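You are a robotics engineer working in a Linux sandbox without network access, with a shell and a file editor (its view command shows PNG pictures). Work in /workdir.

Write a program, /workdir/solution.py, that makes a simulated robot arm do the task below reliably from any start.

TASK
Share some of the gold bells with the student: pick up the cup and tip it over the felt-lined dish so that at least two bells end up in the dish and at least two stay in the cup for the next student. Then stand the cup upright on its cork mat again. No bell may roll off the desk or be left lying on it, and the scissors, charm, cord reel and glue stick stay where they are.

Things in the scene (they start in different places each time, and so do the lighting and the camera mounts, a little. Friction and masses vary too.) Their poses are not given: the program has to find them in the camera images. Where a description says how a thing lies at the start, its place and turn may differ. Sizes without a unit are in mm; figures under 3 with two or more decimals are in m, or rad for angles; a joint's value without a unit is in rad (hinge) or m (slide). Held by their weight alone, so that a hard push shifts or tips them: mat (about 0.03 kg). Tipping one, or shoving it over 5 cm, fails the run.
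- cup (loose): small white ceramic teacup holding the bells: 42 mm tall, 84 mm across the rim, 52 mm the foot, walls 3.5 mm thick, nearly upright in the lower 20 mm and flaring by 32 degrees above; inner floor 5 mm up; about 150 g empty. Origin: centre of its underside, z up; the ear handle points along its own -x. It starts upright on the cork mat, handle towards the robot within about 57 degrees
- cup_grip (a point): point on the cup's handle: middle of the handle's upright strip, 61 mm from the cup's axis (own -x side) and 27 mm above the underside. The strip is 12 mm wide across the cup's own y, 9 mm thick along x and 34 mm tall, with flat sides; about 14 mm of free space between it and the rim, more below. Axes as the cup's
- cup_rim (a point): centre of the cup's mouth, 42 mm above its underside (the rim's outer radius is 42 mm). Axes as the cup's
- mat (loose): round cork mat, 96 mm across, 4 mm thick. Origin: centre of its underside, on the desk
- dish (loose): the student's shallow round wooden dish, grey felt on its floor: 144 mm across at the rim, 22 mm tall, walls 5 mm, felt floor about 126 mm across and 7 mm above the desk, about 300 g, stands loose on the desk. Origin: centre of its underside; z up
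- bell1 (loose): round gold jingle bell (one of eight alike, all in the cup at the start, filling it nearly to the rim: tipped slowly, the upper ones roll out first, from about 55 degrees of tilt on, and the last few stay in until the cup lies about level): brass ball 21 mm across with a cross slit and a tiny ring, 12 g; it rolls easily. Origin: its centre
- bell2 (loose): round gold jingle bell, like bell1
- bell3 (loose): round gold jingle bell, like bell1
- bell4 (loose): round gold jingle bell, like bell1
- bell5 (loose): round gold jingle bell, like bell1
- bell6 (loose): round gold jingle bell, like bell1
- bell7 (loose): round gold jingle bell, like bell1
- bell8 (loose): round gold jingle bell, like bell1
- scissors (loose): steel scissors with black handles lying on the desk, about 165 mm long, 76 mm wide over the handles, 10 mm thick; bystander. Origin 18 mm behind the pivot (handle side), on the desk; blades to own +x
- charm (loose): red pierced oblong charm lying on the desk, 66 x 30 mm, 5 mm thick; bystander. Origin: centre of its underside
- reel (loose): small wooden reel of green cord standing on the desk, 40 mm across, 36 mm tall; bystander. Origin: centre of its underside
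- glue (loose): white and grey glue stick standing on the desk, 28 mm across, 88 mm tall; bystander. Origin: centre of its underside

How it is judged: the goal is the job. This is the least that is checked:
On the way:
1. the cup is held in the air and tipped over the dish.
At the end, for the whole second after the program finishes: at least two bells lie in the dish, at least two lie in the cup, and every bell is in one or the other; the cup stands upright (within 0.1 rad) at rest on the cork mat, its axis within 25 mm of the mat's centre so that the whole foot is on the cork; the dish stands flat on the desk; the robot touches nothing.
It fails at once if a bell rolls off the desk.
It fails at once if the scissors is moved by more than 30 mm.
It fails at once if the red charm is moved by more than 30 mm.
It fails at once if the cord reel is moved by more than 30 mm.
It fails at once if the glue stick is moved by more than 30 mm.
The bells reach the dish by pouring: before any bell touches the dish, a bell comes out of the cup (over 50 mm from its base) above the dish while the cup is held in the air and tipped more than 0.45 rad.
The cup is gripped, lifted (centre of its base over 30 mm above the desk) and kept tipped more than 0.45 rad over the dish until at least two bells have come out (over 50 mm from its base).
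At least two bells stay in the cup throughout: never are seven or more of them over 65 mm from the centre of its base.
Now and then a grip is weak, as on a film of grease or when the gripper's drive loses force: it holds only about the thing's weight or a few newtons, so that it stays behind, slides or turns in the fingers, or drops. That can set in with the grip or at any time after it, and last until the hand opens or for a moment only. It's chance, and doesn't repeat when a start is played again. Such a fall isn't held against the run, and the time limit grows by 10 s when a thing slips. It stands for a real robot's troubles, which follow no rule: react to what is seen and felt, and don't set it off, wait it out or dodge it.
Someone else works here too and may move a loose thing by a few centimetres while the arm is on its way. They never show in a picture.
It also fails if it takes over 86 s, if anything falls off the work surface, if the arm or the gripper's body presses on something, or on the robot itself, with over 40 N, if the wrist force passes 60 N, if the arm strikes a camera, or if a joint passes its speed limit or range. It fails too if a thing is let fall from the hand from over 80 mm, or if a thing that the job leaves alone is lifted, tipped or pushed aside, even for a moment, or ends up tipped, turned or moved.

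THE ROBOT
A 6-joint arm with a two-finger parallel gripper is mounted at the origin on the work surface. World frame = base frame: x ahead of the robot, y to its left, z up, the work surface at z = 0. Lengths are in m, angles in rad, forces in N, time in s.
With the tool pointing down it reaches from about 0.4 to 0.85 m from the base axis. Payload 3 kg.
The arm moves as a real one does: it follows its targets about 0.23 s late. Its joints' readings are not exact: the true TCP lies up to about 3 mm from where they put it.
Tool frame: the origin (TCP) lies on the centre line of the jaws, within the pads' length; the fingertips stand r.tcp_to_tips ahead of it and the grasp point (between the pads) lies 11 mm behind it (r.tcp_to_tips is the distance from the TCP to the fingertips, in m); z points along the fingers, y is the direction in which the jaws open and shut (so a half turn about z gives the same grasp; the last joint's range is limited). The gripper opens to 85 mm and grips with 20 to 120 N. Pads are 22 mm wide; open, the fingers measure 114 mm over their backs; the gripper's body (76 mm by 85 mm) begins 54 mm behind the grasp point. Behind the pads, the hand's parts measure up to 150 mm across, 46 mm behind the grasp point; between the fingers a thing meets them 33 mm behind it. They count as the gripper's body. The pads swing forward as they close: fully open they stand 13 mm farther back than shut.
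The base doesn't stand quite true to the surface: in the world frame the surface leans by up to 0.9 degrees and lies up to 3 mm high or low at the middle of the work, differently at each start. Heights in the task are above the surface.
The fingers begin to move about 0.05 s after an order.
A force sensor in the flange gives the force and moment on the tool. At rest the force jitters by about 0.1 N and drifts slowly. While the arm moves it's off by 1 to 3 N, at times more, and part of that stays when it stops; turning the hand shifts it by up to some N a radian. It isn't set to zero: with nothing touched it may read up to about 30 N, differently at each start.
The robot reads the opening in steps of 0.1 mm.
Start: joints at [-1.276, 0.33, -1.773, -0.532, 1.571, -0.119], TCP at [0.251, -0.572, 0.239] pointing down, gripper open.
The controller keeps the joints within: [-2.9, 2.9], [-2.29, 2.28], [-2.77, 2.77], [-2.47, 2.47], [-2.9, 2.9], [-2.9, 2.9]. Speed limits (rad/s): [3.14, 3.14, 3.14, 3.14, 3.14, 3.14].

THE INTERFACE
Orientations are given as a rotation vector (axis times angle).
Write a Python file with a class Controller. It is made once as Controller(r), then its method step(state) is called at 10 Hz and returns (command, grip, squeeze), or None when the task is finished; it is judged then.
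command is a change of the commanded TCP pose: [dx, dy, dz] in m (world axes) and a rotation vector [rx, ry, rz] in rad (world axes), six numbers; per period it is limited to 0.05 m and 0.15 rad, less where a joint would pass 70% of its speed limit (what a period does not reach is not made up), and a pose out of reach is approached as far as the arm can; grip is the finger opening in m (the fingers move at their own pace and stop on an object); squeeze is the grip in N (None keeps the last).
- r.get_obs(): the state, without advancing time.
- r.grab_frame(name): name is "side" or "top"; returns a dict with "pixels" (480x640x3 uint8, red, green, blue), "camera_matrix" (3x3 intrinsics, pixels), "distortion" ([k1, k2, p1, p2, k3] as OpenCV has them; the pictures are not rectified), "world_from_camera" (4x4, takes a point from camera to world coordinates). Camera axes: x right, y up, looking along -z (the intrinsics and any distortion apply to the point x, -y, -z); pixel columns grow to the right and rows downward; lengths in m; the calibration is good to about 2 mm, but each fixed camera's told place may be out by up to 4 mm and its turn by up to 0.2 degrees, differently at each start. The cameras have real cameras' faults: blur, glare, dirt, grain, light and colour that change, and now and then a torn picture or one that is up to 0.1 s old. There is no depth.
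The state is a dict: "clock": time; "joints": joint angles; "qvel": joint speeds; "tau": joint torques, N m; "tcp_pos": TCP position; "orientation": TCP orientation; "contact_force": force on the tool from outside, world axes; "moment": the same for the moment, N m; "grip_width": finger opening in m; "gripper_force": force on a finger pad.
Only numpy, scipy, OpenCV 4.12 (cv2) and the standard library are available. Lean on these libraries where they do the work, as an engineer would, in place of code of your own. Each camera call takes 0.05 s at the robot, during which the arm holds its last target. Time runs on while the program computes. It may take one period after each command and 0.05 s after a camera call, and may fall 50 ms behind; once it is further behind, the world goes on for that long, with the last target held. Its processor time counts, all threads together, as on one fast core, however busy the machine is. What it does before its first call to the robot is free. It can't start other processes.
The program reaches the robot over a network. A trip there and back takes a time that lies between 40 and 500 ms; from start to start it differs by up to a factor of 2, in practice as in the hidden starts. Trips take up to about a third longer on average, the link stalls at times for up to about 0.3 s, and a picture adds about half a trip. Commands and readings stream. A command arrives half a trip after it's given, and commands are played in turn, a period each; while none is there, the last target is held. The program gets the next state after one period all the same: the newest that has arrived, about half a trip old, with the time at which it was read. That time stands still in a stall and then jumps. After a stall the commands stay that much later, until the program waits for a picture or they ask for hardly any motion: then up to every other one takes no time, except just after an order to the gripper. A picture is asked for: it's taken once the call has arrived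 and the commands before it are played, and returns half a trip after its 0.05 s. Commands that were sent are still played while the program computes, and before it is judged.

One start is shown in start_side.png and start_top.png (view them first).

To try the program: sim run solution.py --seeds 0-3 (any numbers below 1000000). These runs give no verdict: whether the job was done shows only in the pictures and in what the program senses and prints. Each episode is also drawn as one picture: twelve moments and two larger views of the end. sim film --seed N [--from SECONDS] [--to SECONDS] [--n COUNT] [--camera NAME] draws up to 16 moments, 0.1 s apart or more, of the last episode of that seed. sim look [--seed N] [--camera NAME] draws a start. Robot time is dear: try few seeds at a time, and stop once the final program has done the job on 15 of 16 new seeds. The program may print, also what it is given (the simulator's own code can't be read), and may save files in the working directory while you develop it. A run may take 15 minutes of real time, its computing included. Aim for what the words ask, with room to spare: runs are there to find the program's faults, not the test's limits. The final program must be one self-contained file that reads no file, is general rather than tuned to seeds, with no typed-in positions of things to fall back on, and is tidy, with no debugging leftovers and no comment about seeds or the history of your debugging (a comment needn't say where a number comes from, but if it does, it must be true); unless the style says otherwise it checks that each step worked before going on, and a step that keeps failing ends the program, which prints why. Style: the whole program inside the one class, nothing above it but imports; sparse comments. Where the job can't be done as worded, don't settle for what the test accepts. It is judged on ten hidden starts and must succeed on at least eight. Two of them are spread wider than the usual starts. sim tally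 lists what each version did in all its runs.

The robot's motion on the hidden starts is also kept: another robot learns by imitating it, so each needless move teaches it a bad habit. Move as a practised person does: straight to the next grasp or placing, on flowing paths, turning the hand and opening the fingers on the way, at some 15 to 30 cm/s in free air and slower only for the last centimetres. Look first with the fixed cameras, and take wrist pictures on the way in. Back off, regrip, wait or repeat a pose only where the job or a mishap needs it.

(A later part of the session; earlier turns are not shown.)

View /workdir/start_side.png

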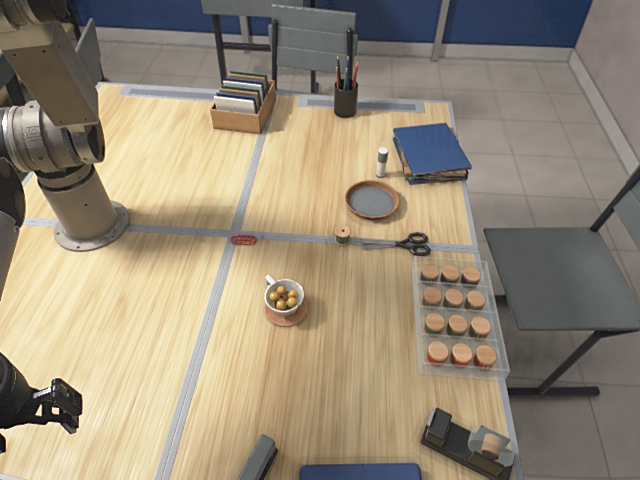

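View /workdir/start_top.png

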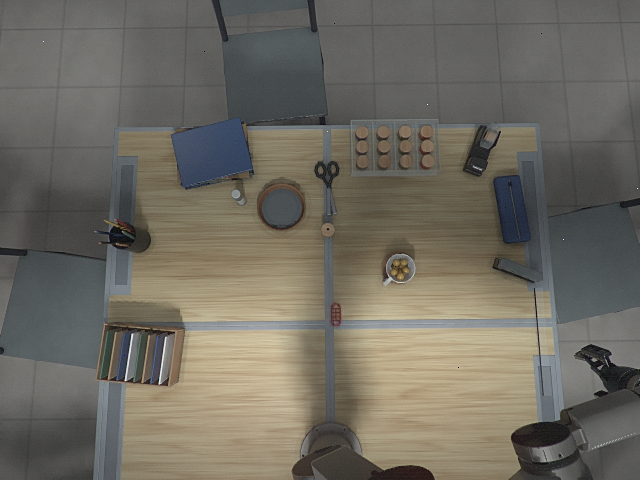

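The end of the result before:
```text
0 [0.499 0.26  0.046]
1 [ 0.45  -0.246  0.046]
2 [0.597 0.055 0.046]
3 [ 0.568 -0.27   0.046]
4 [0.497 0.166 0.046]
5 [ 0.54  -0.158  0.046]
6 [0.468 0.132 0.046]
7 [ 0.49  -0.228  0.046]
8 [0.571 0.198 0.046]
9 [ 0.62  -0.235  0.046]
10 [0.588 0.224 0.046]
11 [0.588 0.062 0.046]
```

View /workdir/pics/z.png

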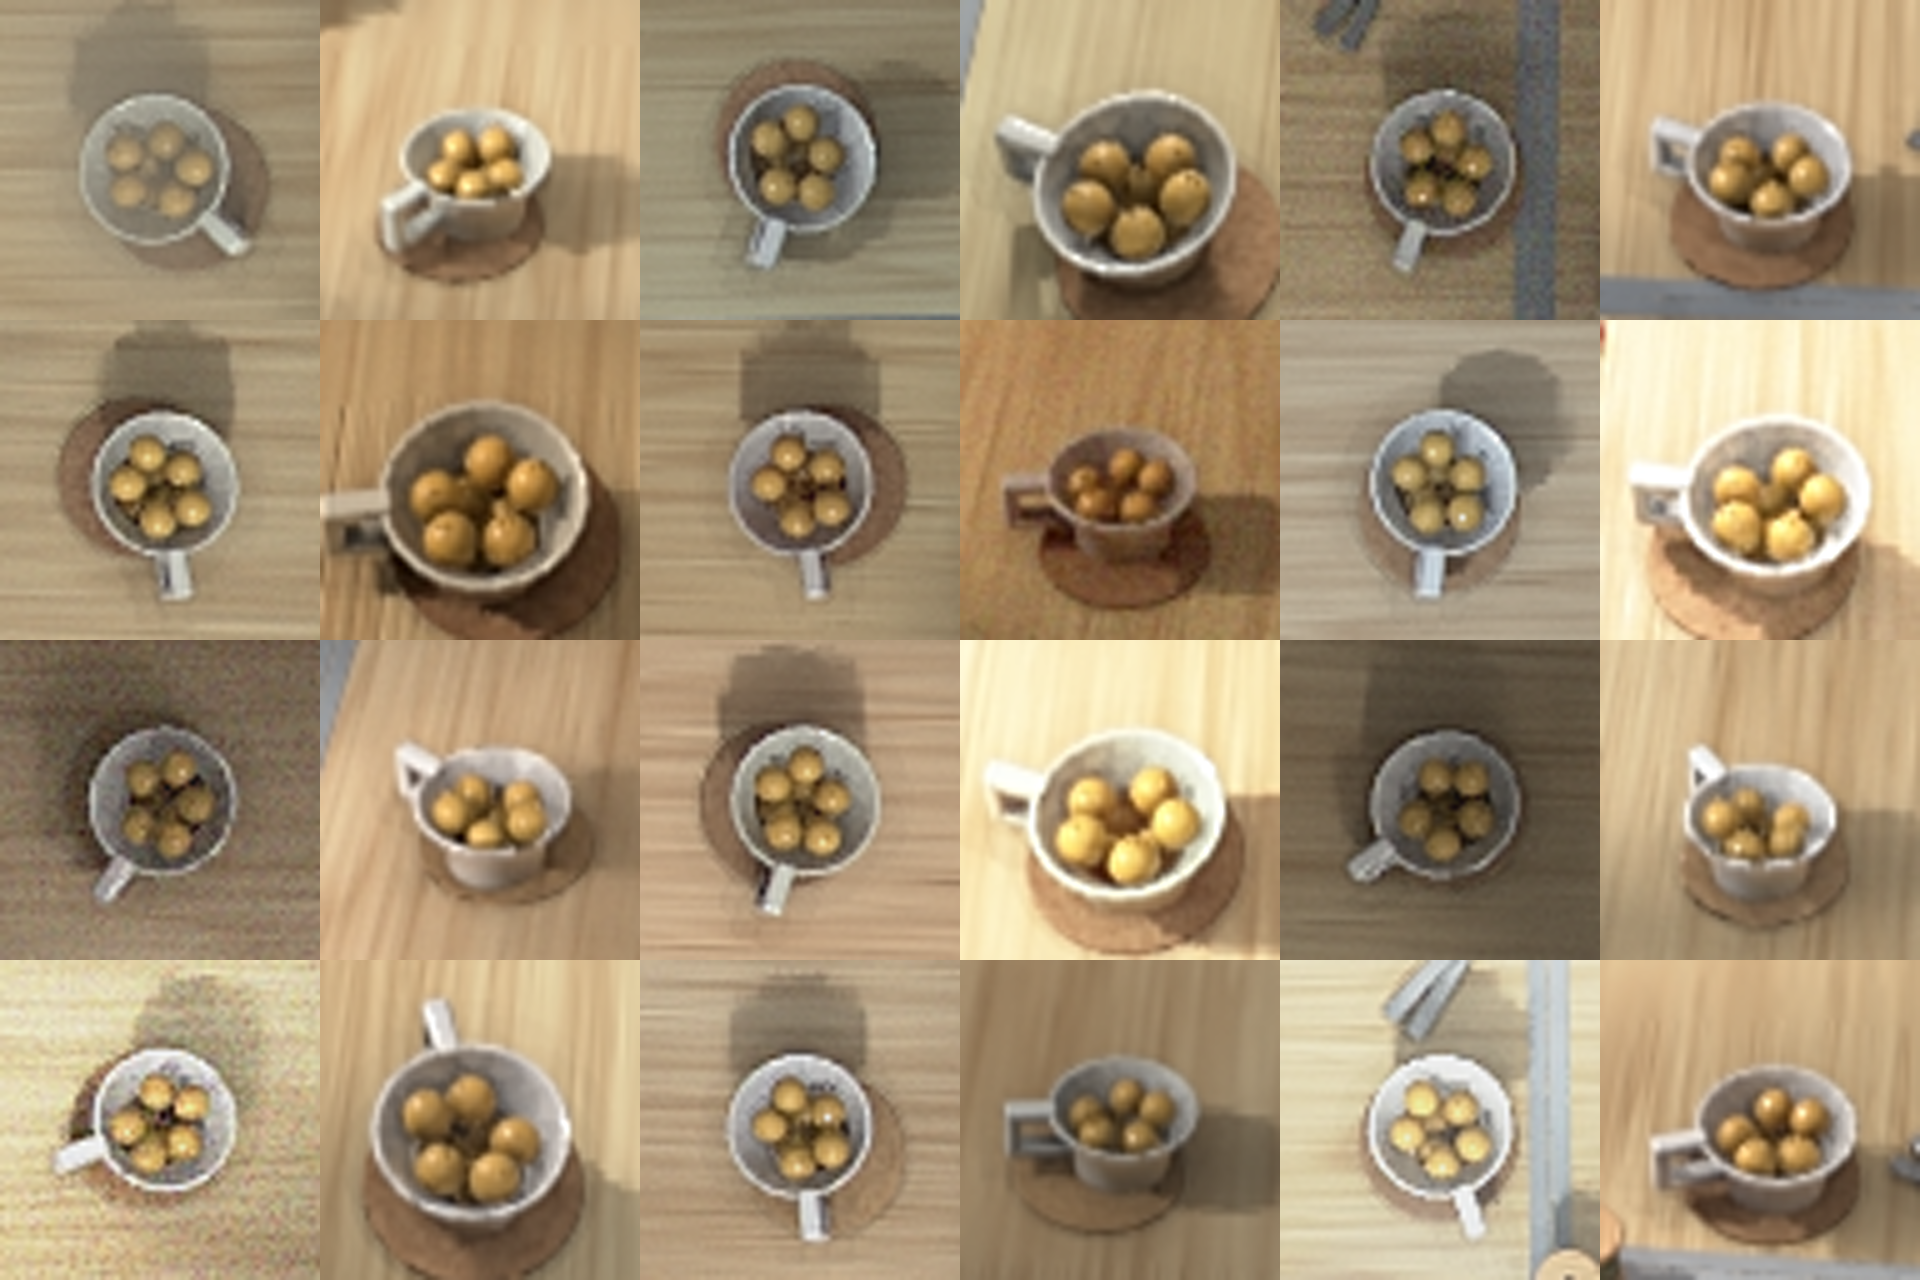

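```bash
cd /workdir; cat > vis.py <<'E'
import pickle,cv2,numpy as np,time
def rectify(f,c,half,res,R=np.eye(3)):
    nx,ny=(int(round(h/res)) for h in np.broadcast_to(half,2))
    T=np.linalg.inv(f['world_from_camera'])
    o=c-res*(nx*R[:,0]+ny*R[:,1])
    H=np.diag([1,-1,-1])@np.c_[T[:3,:3]@R[:,:2]*res,T[:3,:3]@o+T[:3,3]]
    m=cv2.initUndistortRectifyMap(f['camera_matrix'],f['distortion'],np.linalg.inv(H),np.eye(3),(2*nx+1,2*ny+1),cv2.CV_32FC1)
    return cv2.remap(f['pixels'],*m,cv2.INTER_LINEAR,borderMode=cv2.BORDER_REPLICATE)
def feats(im):
    r,g,b=cv2.split(np.log(im.astype(np.float32)+10))
    return (r+g+b)/3,(r+g)/2-b,r-g
def disc(res,r0,r1,size):
    n=int(size/res)+1; d=np.hypot(*np.mgrid[-n:n+1,-n:n+1])*res
    k=np.clip((r1-d)/res+.5,0,1)*(np.clip((d-r0)/res+.5,0,1) if r0 else 1)
    return (k/k.sum()).astype(np.float32)
if __name__=='__main__':
  rows=[];cups=[]
  for i in range(12):
    d=pickle.load(open(f'data/s{i}.pkl','rb')); out=[]
    t=time.process_time()
    res=.004;c=np.array([.58,0,.046]);half=(.28,.52)
    L,Y,Rd=feats(rectify(d['top0'],c,half,res))
    F=lambda im,a,b:cv2.filter2D(im,-1,disc(res,a,b,b))
    ring=F(Y,.034,.041)
    s=np.minimum(F(Y,0.008,.027)-ring,2*(F(Y,.046,.056)-ring))
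    _,m,_,l=cv2.minMaxLoc(s); s2=s.copy(); cv2.circle(s2,l,10,0,-1)
    p=c+np.r_[np.array(l)*res-half,0]
    c[2]=.02;L,Y,Rd=feats(rectify(d['top0'],c,half,res))
    W=Y+2*Rd
    sd=np.minimum(F(W,.063,.072)-F(W,0,.055),4*(F(Rd,.063,.072)-F(Rd,.078,.088)))
    _,md,_,ld=cv2.minMaxLoc(sd); s3=sd.copy(); cv2.circle(s3,ld,10,0,-1)
    pd=c+np.r_[np.array(ld)*res-half,0]
    print(i,p.round(3),round(m,2),s2.max().round(2),pd.round(3),round(md,2),s3.max().round(2),time.process_time()-t)
    cups.append((p,pd))
    for cam in('top0','side0'):
        im=rectify(d[cam],p,.08,.001); 
        out+=[im[...,::-1]]+[cv2.cvtColor(cv2.normalize(x,None,0,255,cv2.NORM_MINMAX).astype(np.uint8),cv2.COLOR_GRAY2BGR) for x in feats(im)]
    for cam in('top0','side0'):
        out+=[rectify(d[cam],pd,.096,.0012)[...,::-1]]
    rows.append(np.hstack(out))
  cv2.imwrite('pics/z.png',np.vstack(rows)); pickle.dump(cups,open('data/cups.pk','wb'))
E
python3 vis.py
```

View /workdir/pics/z.png

```text
0 [0.496 0.264 0.046] 0.17 0.1 [ 0.488 -0.088  0.02 ] 0.59 0.19 0.025280540000000018
1 [ 0.452 -0.244  0.046] 0.39 0.14 [0.612 0.356 0.02 ] 0.66 0.18 0.018682512999999956
2 [0.6   0.056 0.046] 0.37 0.13 [ 0.556 -0.12   0.02 ] 0.47 0.17 0.021938531999999955
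3 [ 0.564 -0.272  0.046] 0.36 0.12 [0.52  0.164 0.02 ] 0.4 0.17 0.023155191999999936
4 [0.496 0.168 0.046] 0.41 0.11 [ 0.648 -0.26   0.02 ] 0.61 0.19 0.02636151100000006
5 [ 0.544 -0.16   0.046] 0.38 0.13 [0.648 0.148 0.02 ] 0.39 0.14 0.02516897099999993
6 [0.468 0.132 0.046] 0.38 0.11 [ 0.684 -0.128  0.02 ] 0.42 0.17 0.02473002099999999
7 [ 0.492 -0.228  0.046] 0.34 0.12 [0.484 0.272 0.02 ] 0.35 0.18 0.024724528999999995
8 [0.568 0.196 0.046] 0.38 0.11 [ 0.676 -0.172  0.02 ] 0.39 0.19 0.02234681999999999
9 [ 0.62  -0.236  0.046] 0.42 0.14 [0.484 0.064 0.02 ] 0.63 0.17 0.02215414299999996
10 [0.588 0.224 0.046] 0.42 0.14 [ 0.548 -0.22   0.02 ] 0.47 0.16 0.024205682999999922
11 [0.588 0.064 0.046] 0.3 0.12 [ 0.42  -0.216  0.02 ] 0.39 0.1 0.022034080999999928
```

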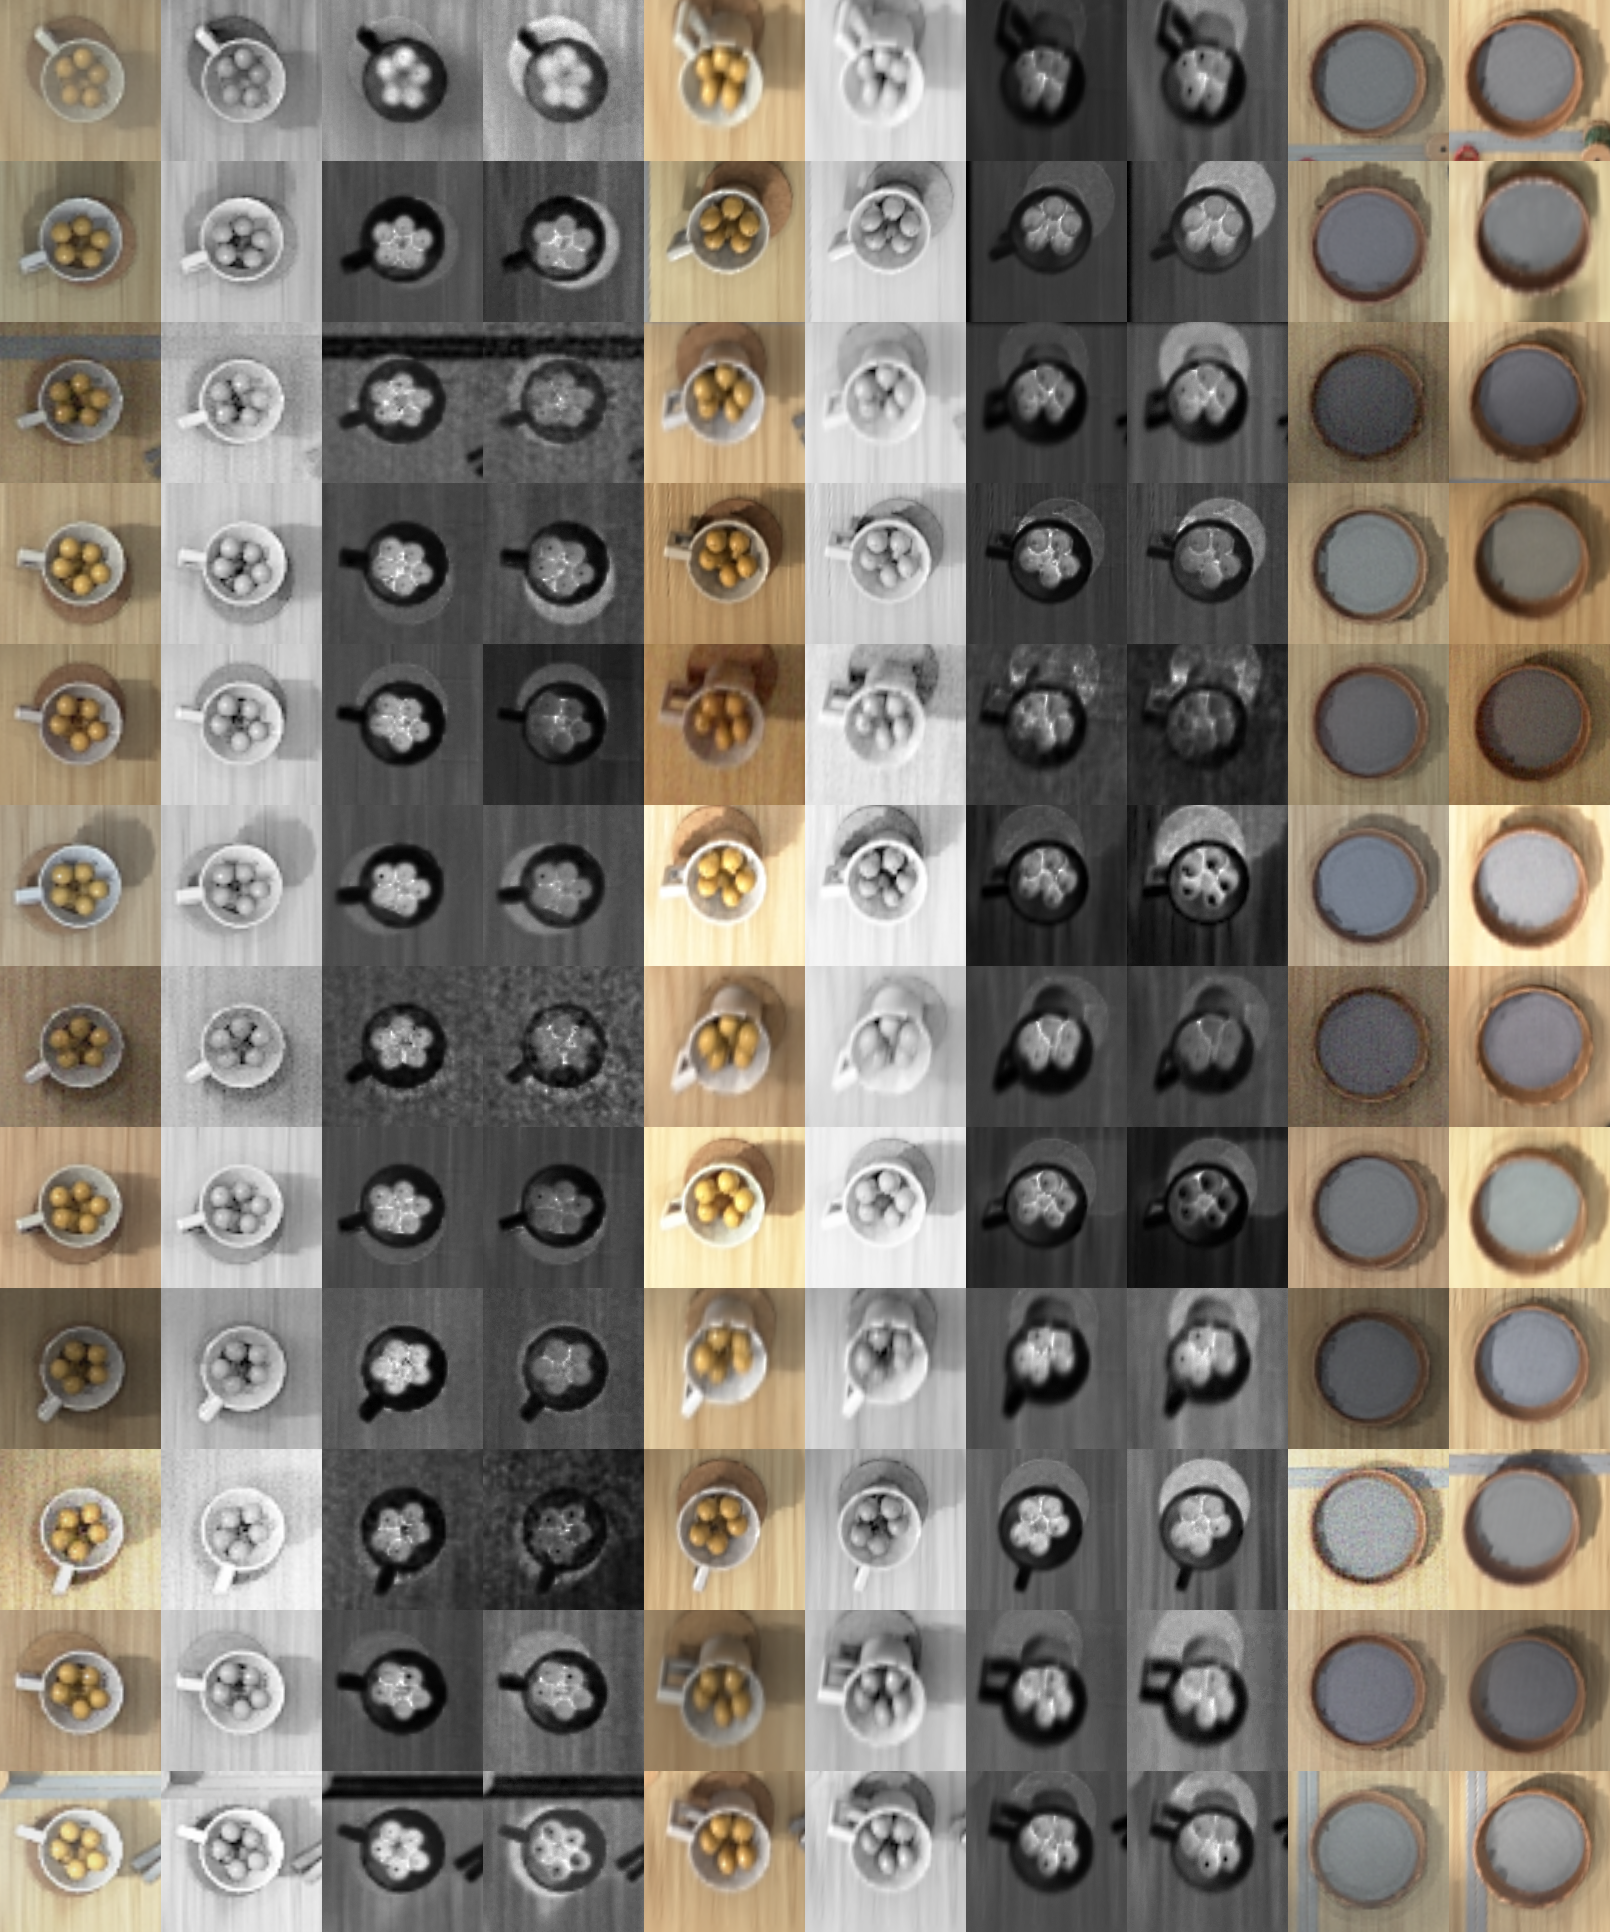

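```bash
cd /workdir; cat > vis2.py <<'E'
from vis import *
F=lambda im,res,a,b:cv2.filter2D(im,-1,disc(res,a,b,b))
def peak(s,res,reach):
    n=s.shape[0]//2;k=int(reach/res); w=s[n-k:n+k+1,n-k:n+k+1]
    _,m,_,l=cv2.minMaxLoc(w); return np.r_[(np.array(l)-k)*res,0],m
def rim(f,c):
    res=.001
    L,Y,Rd=feats(rectify(f,c,.07,res))
    d=np.median(Y); Y=np.minimum(Y,d+.05)
    s=(F(L,res,.0385,.042)-.5*F(L,res,.043,.046)-.5*F(L,res,.034,.037))+1.5*(F(Y,res,.043,.047)-F(Y,res,.037,.041))
    o,m=peak(s,res,.02); return c+o,m
def handle(f,c):
    res=.001
    L,Y,Rd=feats(rectify(f,c,.075,res))
    W=L*.5-Y-Rd
    P=cv2.warpPolar(W,(75,360),(75,75),75,cv2.INTER_LINEAR)
    yaw=np.arange(360)
    def band(a,b):
        return np.mean([np.interp(yaw+np.degrees(np.arcsin(y/r)),yaw,P[:,r],period=360) for r in range(47,65,2) for y in np.linspace(a,b,4)],0)
    m=band(-4.5,4.5); s=2*m-band(-12,-8)-band(8,12)
    return s
def fuse(fs,ps,z,sz=.004,w=.003):
    A=[np.array([[0,0,1/sz]])];b=[[z/sz]]
    for f,p in zip(fs,ps):
        d=p-f['world_from_camera'][:3,3];d/=np.linalg.norm(d);M=(np.eye(3)-np.outer(d,d))/w
        A.append(M);b.append(M@p)
    return np.linalg.lstsq(np.vstack(A),np.concatenate(b),rcond=None)[0]
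if __name__=='__main__':
  cups=pickle.load(open('data/cups.pk','rb'));rows=[]
  for i in range(12):
    d=pickle.load(open(f'data/s{i}.pkl','rb')); out=[];txt=''
    t=time.process_time();ps=[]
    for cam in('top0','top1','side0','side1'):
        p,m=rim(d[cam],cups[i][0]); s=handle(d[cam],p); a=s.argmax(); ps.append(p)
        s2=np.roll(s,-a)[20:-20].max()
        txt+=f' | {((p-cups[i][0])[:2]*1e3).round()} {m:.2f} {a} {s.max():.2f} {s2:.2f}'
        if cam[-1]=='0':
            im=rectify(d[cam],p,.08,.0005)[...,::-1].copy(); cv2.circle(im,(160,160),84,(0,0,255),1)
            cv2.line(im,(160,160),(int(160+131*np.cos(np.radians(a))),int(160+131*np.sin(np.radians(a)))),(255,0,0),1); out.append(im)
    print(i,txt,(1e3*(fuse([d['top0'],d['side0']],ps[::2],.046)-cups[i][0])).round(1),round(time.process_time()-t,3))
    rows.append(np.hstack(out))
  cv2.imwrite('pics/z.png',np.vstack([np.hstack(rows[i*3:i*3+3]) for i in range(4)]))
E
python3 vis2.py
```

View /workdir/pics/z.png

```text
0  | [2. 0.] 0.33 228 1.03 0.07 | [2. 0.] 0.32 228 1.04 0.07 | [-4.  3.] 0.31 227 0.92 0.76 | [-4.  3.] 0.31 227 0.92 0.77 [-0.9 -0.1  1.5] 0.141
1  | [ 0. -1.] 0.59 157 0.78 0.09 | [ 0. -1.] 0.59 157 0.79 0.08 | [  4. -10.] 0.67 157 0.72 0.27 | [  4. -10.] 0.67 157 0.72 0.27 [ 1.4 -4.4 -3.9] 0.062
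2  | [ 0. -1.] 0.63 160 1.23 0.16 | [ 0. -1.] 0.62 160 1.20 0.15 | [-2. -1.] 0.52 158 0.65 0.30 | [-2. -1.] 0.52 158 0.65 0.29 [-1.  -1.1  0.2] 0.059
3  | [2. 0.] 0.56 188 0.72 0.08 | [2. 0.] 0.56 188 0.73 0.09 | [ 3. -1.] 0.79 190 0.91 0.25 | [ 3. -1.] 0.79 190 0.90 0.22 [ 2.5 -0.4 -0.5] 0.056
4  | [-1.  0.] 0.59 190 0.84 0.20 | [-1.  0.] 0.59 190 0.85 0.20 | [-2.  1.] 0.43 228 1.22 1.10 | [-2.  1.] 0.42 258 1.19 1.17 [-1.4  0.1  0.4] 0.061
5  | [-1.  1.] 0.54 171 1.24 0.16 | [-1.  1.] 0.54 170 1.24 0.17 | [ 0. -3.] 0.50 170 0.64 0.28 | [ 0. -3.] 0.51 170 0.65 0.28 [-0.5 -0.3 -1.6] 0.059
6  | [ 0. -1.] 0.62 148 1.13 0.16 | [ 0. -1.] 0.62 148 1.09 0.20 | [4. 5.] 0.41 148 0.69 0.35 | [4. 5.] 0.40 147 0.64 0.36 [2.3 0.3 1.8] 0.063
7  | [-1. -2.] 0.54 162 1.06 0.12 | [-1. -2.] 0.54 162 1.07 0.12 | [-2. -2.] 0.57 163 0.74 0.28 | [-2. -2.] 0.59 163 0.79 0.26 [-1.5 -2.   0.1] 0.068
8  | [1. 0.] 0.63 129 1.06 0.07 | [1. 0.] 0.62 129 1.06 0.11 | [ 0. -6.] 0.43 128 0.88 0.34 | [ 0. -6.] 0.43 128 0.88 0.34 [ 0.4 -1.1 -2. ] 0.065
9  | [1. 0.] 0.59 110 1.51 0.19 | [1. 0.] 0.60 110 1.32 0.18 | [-6.  0.] 0.65 110 1.00 0.15 | [-6.  0.] 0.65 110 1.00 0.16 [-2.6 -0.1  0.7] 0.064
10  | [0. 2.] 0.59 190 1.24 0.17 | [0. 2.] 0.59 190 1.24 0.17 | [-3. 12.] 0.37 187 0.81 0.52 | [-3. 12.] 0.36 187 0.81 0.52 [-1.4  3.3  3.6] 0.061
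11  | [ 0. -1.] 0.46 199 0.85 0.32 | [ 0. -1.] 0.41 199 0.73 0.32 | [ 5. -2.] 0.45 198 0.93 0.80 | [ 5. -2.] 0.41 198 0.86 0.80 [ 2.6 -1.  -0.9] 0.061
```

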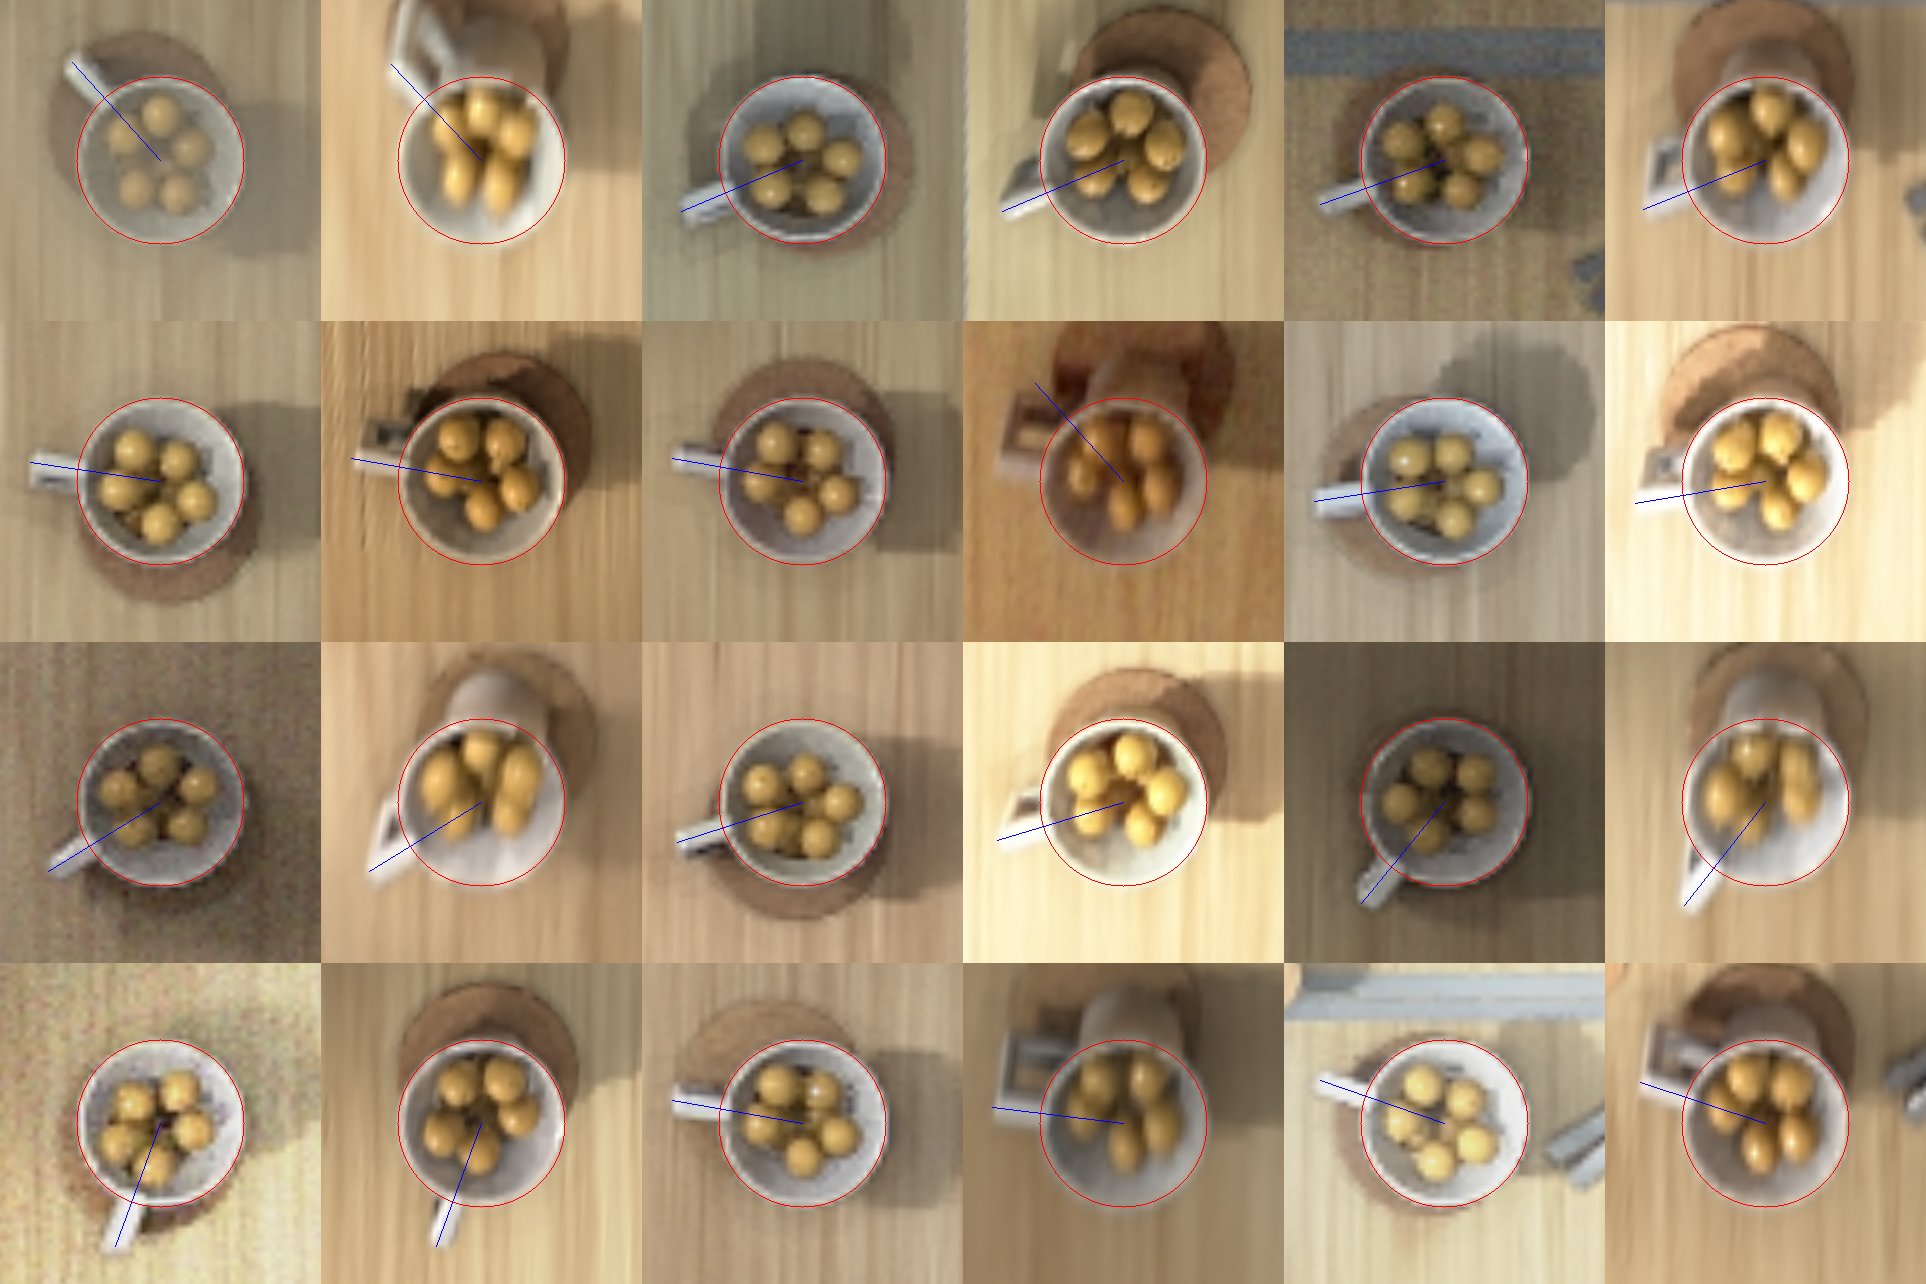

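```bash
cd /workdir; cat > proto.py <<'E'
import numpy as np, cv2, pickle, os, sys
from scipy.spatial.transform import Rotation as Rot, Slerp
E
sed -n '2,15p' vis.py >> proto.py; sed -n '2,/^if __name/p' vis2.py | grep -v __name >> proto.py
cat >> proto.py <<'E'
class Controller:
    def __init__(s,r):
        s.r=r; s.g=None; s.log=[]; s.fr=[]; s.grip=.085; s.sq=80; s.tag=''
    def step(s,st):
        s.st=st
        if s.g is None:
            s.p=np.array(st['tcp_pos']); s.R=Rot.from_rotvec(st['orientation']); s.g=s.run()
        s.log.append(dict(st,cp=s.p.copy(),cR=s.R.as_rotvec(),tag=s.tag))
        c=next(s.g,None)
        if c is None:
            fn='data/p%d.pkl'%os.getpid(); print(fn); pickle.dump((s.log,s.fr),open(fn,'wb'))
        return c
    def to(s,p,R):
        c=np.r_[p-s.p,(R*s.R.inv()).as_rotvec()]; s.p=p;s.R=R
        return c,s.grip,s.sq
    def move(s,p,R,T):
        p0=s.p;sl=Slerp([0,1],Rot.concatenate([s.R,R]));n=int(T*10)
        for i in range(1,n+1):
            u=(1-np.cos(np.pi*i/n))/2; yield s.to(p0+(p-p0)*u,sl(u))
    def wait(s,n):
        for i in range(n): yield s.to(s.p,s.R)
    def snap(s):
        f=[s.r.grab_frame(c) for c in('top','side')]; s.fr.append((s.tag,s.r.get_obs(),f)); return f
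    def run(s):
        top,side=s.snap()
        res=.004;c=np.array([.58,0,.046]);half=(.28,.52)
        L,Y,Rd=feats(rectify(top,c,half,res))
        ring=F(Y,res,.034,.041)
        l=cv2.minMaxLoc(np.minimum(F(Y,res,0.008,.027)-ring,2*(F(Y,res,.046,.056)-ring)))[3]
        p=c+np.r_[np.array(l)*res-half,0]
        c[2]=.02;L,Y,Rd=feats(rectify(top,c,half,res));W=Y+2*Rd
        l=cv2.minMaxLoc(np.minimum(F(W,res,.063,.072)-F(W,res,0,.055),4*(F(Rd,res,.063,.072)-F(Rd,res,.078,.088))))[3]
        dish=c+np.r_[np.array(l)*res-half,-.02]
        ps=[rim(f,p)[0] for f in(top,side)]
        yaw=np.radians((handle(top,ps[0])+.4*handle(side,ps[1])).argmax()-180)
        cup=fuse((top,side),ps,.046)-[0,0,.042]
        print(cup,yaw,dish)
        G=Rot.from_euler('y',-20,degrees=True)*Rot.from_euler('x',np.pi)
        g=np.array([-.060,0,.033])+G.apply([0,0,.011])
        hand=lambda p,R:(p+R.apply(g),R*G)
        C=Rot.from_euler('z',yaw)
        p,R=hand(cup,C); s.grip=.045
        s.tag='app'; yield from s.move(p-R.apply([0,0,.10]),R,3); yield from s.wait(3); s.snap()
        s.tag='desc'; yield from s.move(p,R,1.2); yield from s.wait(3); s.snap()
        s.tag='close'; s.grip=0; yield from s.wait(10); s.snap()
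        s.tag='lift'; yield from s.move(*hand(cup+[0,0,.05],C),.8); yield from s.wait(5); s.snap()
        py=np.arctan2(dish[1],dish[0]); D=Rot.from_euler('z',py)
        lip=np.array([.042,0,.042]); lp=dish+D.apply([-.015,0,.04])
        def tip(a):
            T=D*Rot.from_euler('y',a,degrees=True); b=lp-T.apply(lip); 
            low=min((b+T.apply([.026,0,0]))[2],lp[2]); b[2]+=max(0,.04-low)
            return hand(b,T)
        s.tag='carry'; yield from s.move(*tip(0),2.2); s.snap()
        for a in range(4,49,4):
            s.tag='t%d'%a; yield s.to(*tip(a))
        for a in range(49,87):
            s.tag='t%d'%a; yield s.to(*tip(a))
            if a%3==0: yield from s.wait(2); s.snap()
        for a in range(84,-1,-4):
            s.tag='u%d'%a; yield s.to(*tip(a))
        s.snap()
        s.tag='back'; yield from s.move(*hand(cup+[0,0,.04],C),2.2);s.snap()
        s.tag='down'; yield from s.move(*hand(cup+[0,0,.006],C),.8)
        for k in range(8): yield s.to(s.p-[0,0,.001],s.R)
        yield from s.wait(4)
        s.tag='open'; s.grip=.045; yield from s.wait(6)
        s.tag='away'; yield from s.move(s.p-s.R.apply([0,0,.08]),s.R,1); yield from s.wait(3); s.snap()
E
sim run proto.py --seeds 3-4; ls pics
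```

```text
seed 3: ran (31.03 s)
  peaks (forces smoothed over 0.04 s; joint_speed as a share of its limit): {'wrist_N': 12.04, 'joint_speed': 0.7}; upsets: ['dish was moved 25 mm at 9.4 s']
  printed:
    [ 0.56652385 -0.27238875  0.00352015] 0.15707963267948966 [0.52  0.164 0.   ]
    data/p3719.pkl
seed 4: stopped at 22.83 s: the arm or the gripper's body pressed on something with over 40 N (arm upper on table_c0) (22.83 s)
  peaks (forces smoothed over 0.04 s; joint_speed as a share of its limit): {'wrist_N': 19.67, 'joint_speed': 0.64}
  printed:
    [0.49455128 0.16809609 0.00444105] 0.15707963267948966 [ 0.648 -0.26   0.   ]
seed 3 drawn, picture: /workdir/pics/film_14_3.png
seed 4 drawn, picture: /workdir/pics/film_14_4.png
2 run
film_14_3.png
film_14_4.png
m_side.png
m_top.png
z.png
```

View /workdir/pics/film_14_3.png

View /workdir/pics/film_14_4.png

```bash
cd /workdir; cat > lg.py <<'E'
import pickle,sys,numpy as np
from scipy.spatial.transform import Rotation as Rot
np.set_printoptions(precision=3,suppress=True,linewidth=200)
log,fr=pickle.load(open(sys.argv[1],'rb'))
for l in log:
    R=Rot.from_rotvec(l['orientation'])
    print(f"{l['clock']:.2f} {l['tag']:6}",l['joints'].round(2),(1e3*(l['tcp_pos']-l['cp'])).round(1),l['contact_force'].round(2),R.inv().apply(l['moment']),round(l['grip_width']*1e3,1),round(l['gripper_force']))
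E
python3 lg.py data/p3719.pkl
```

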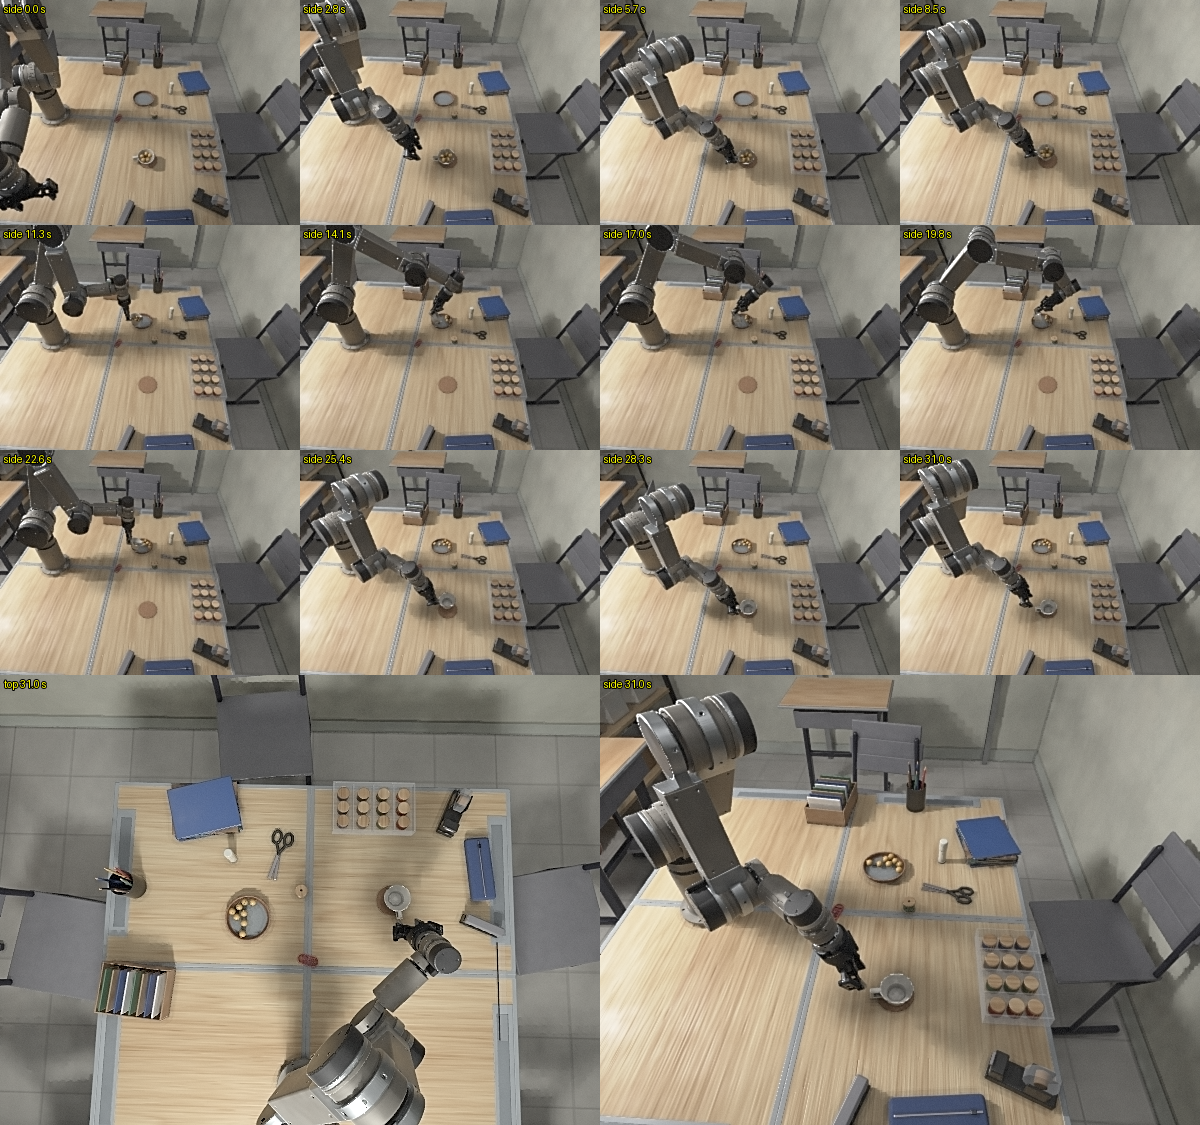

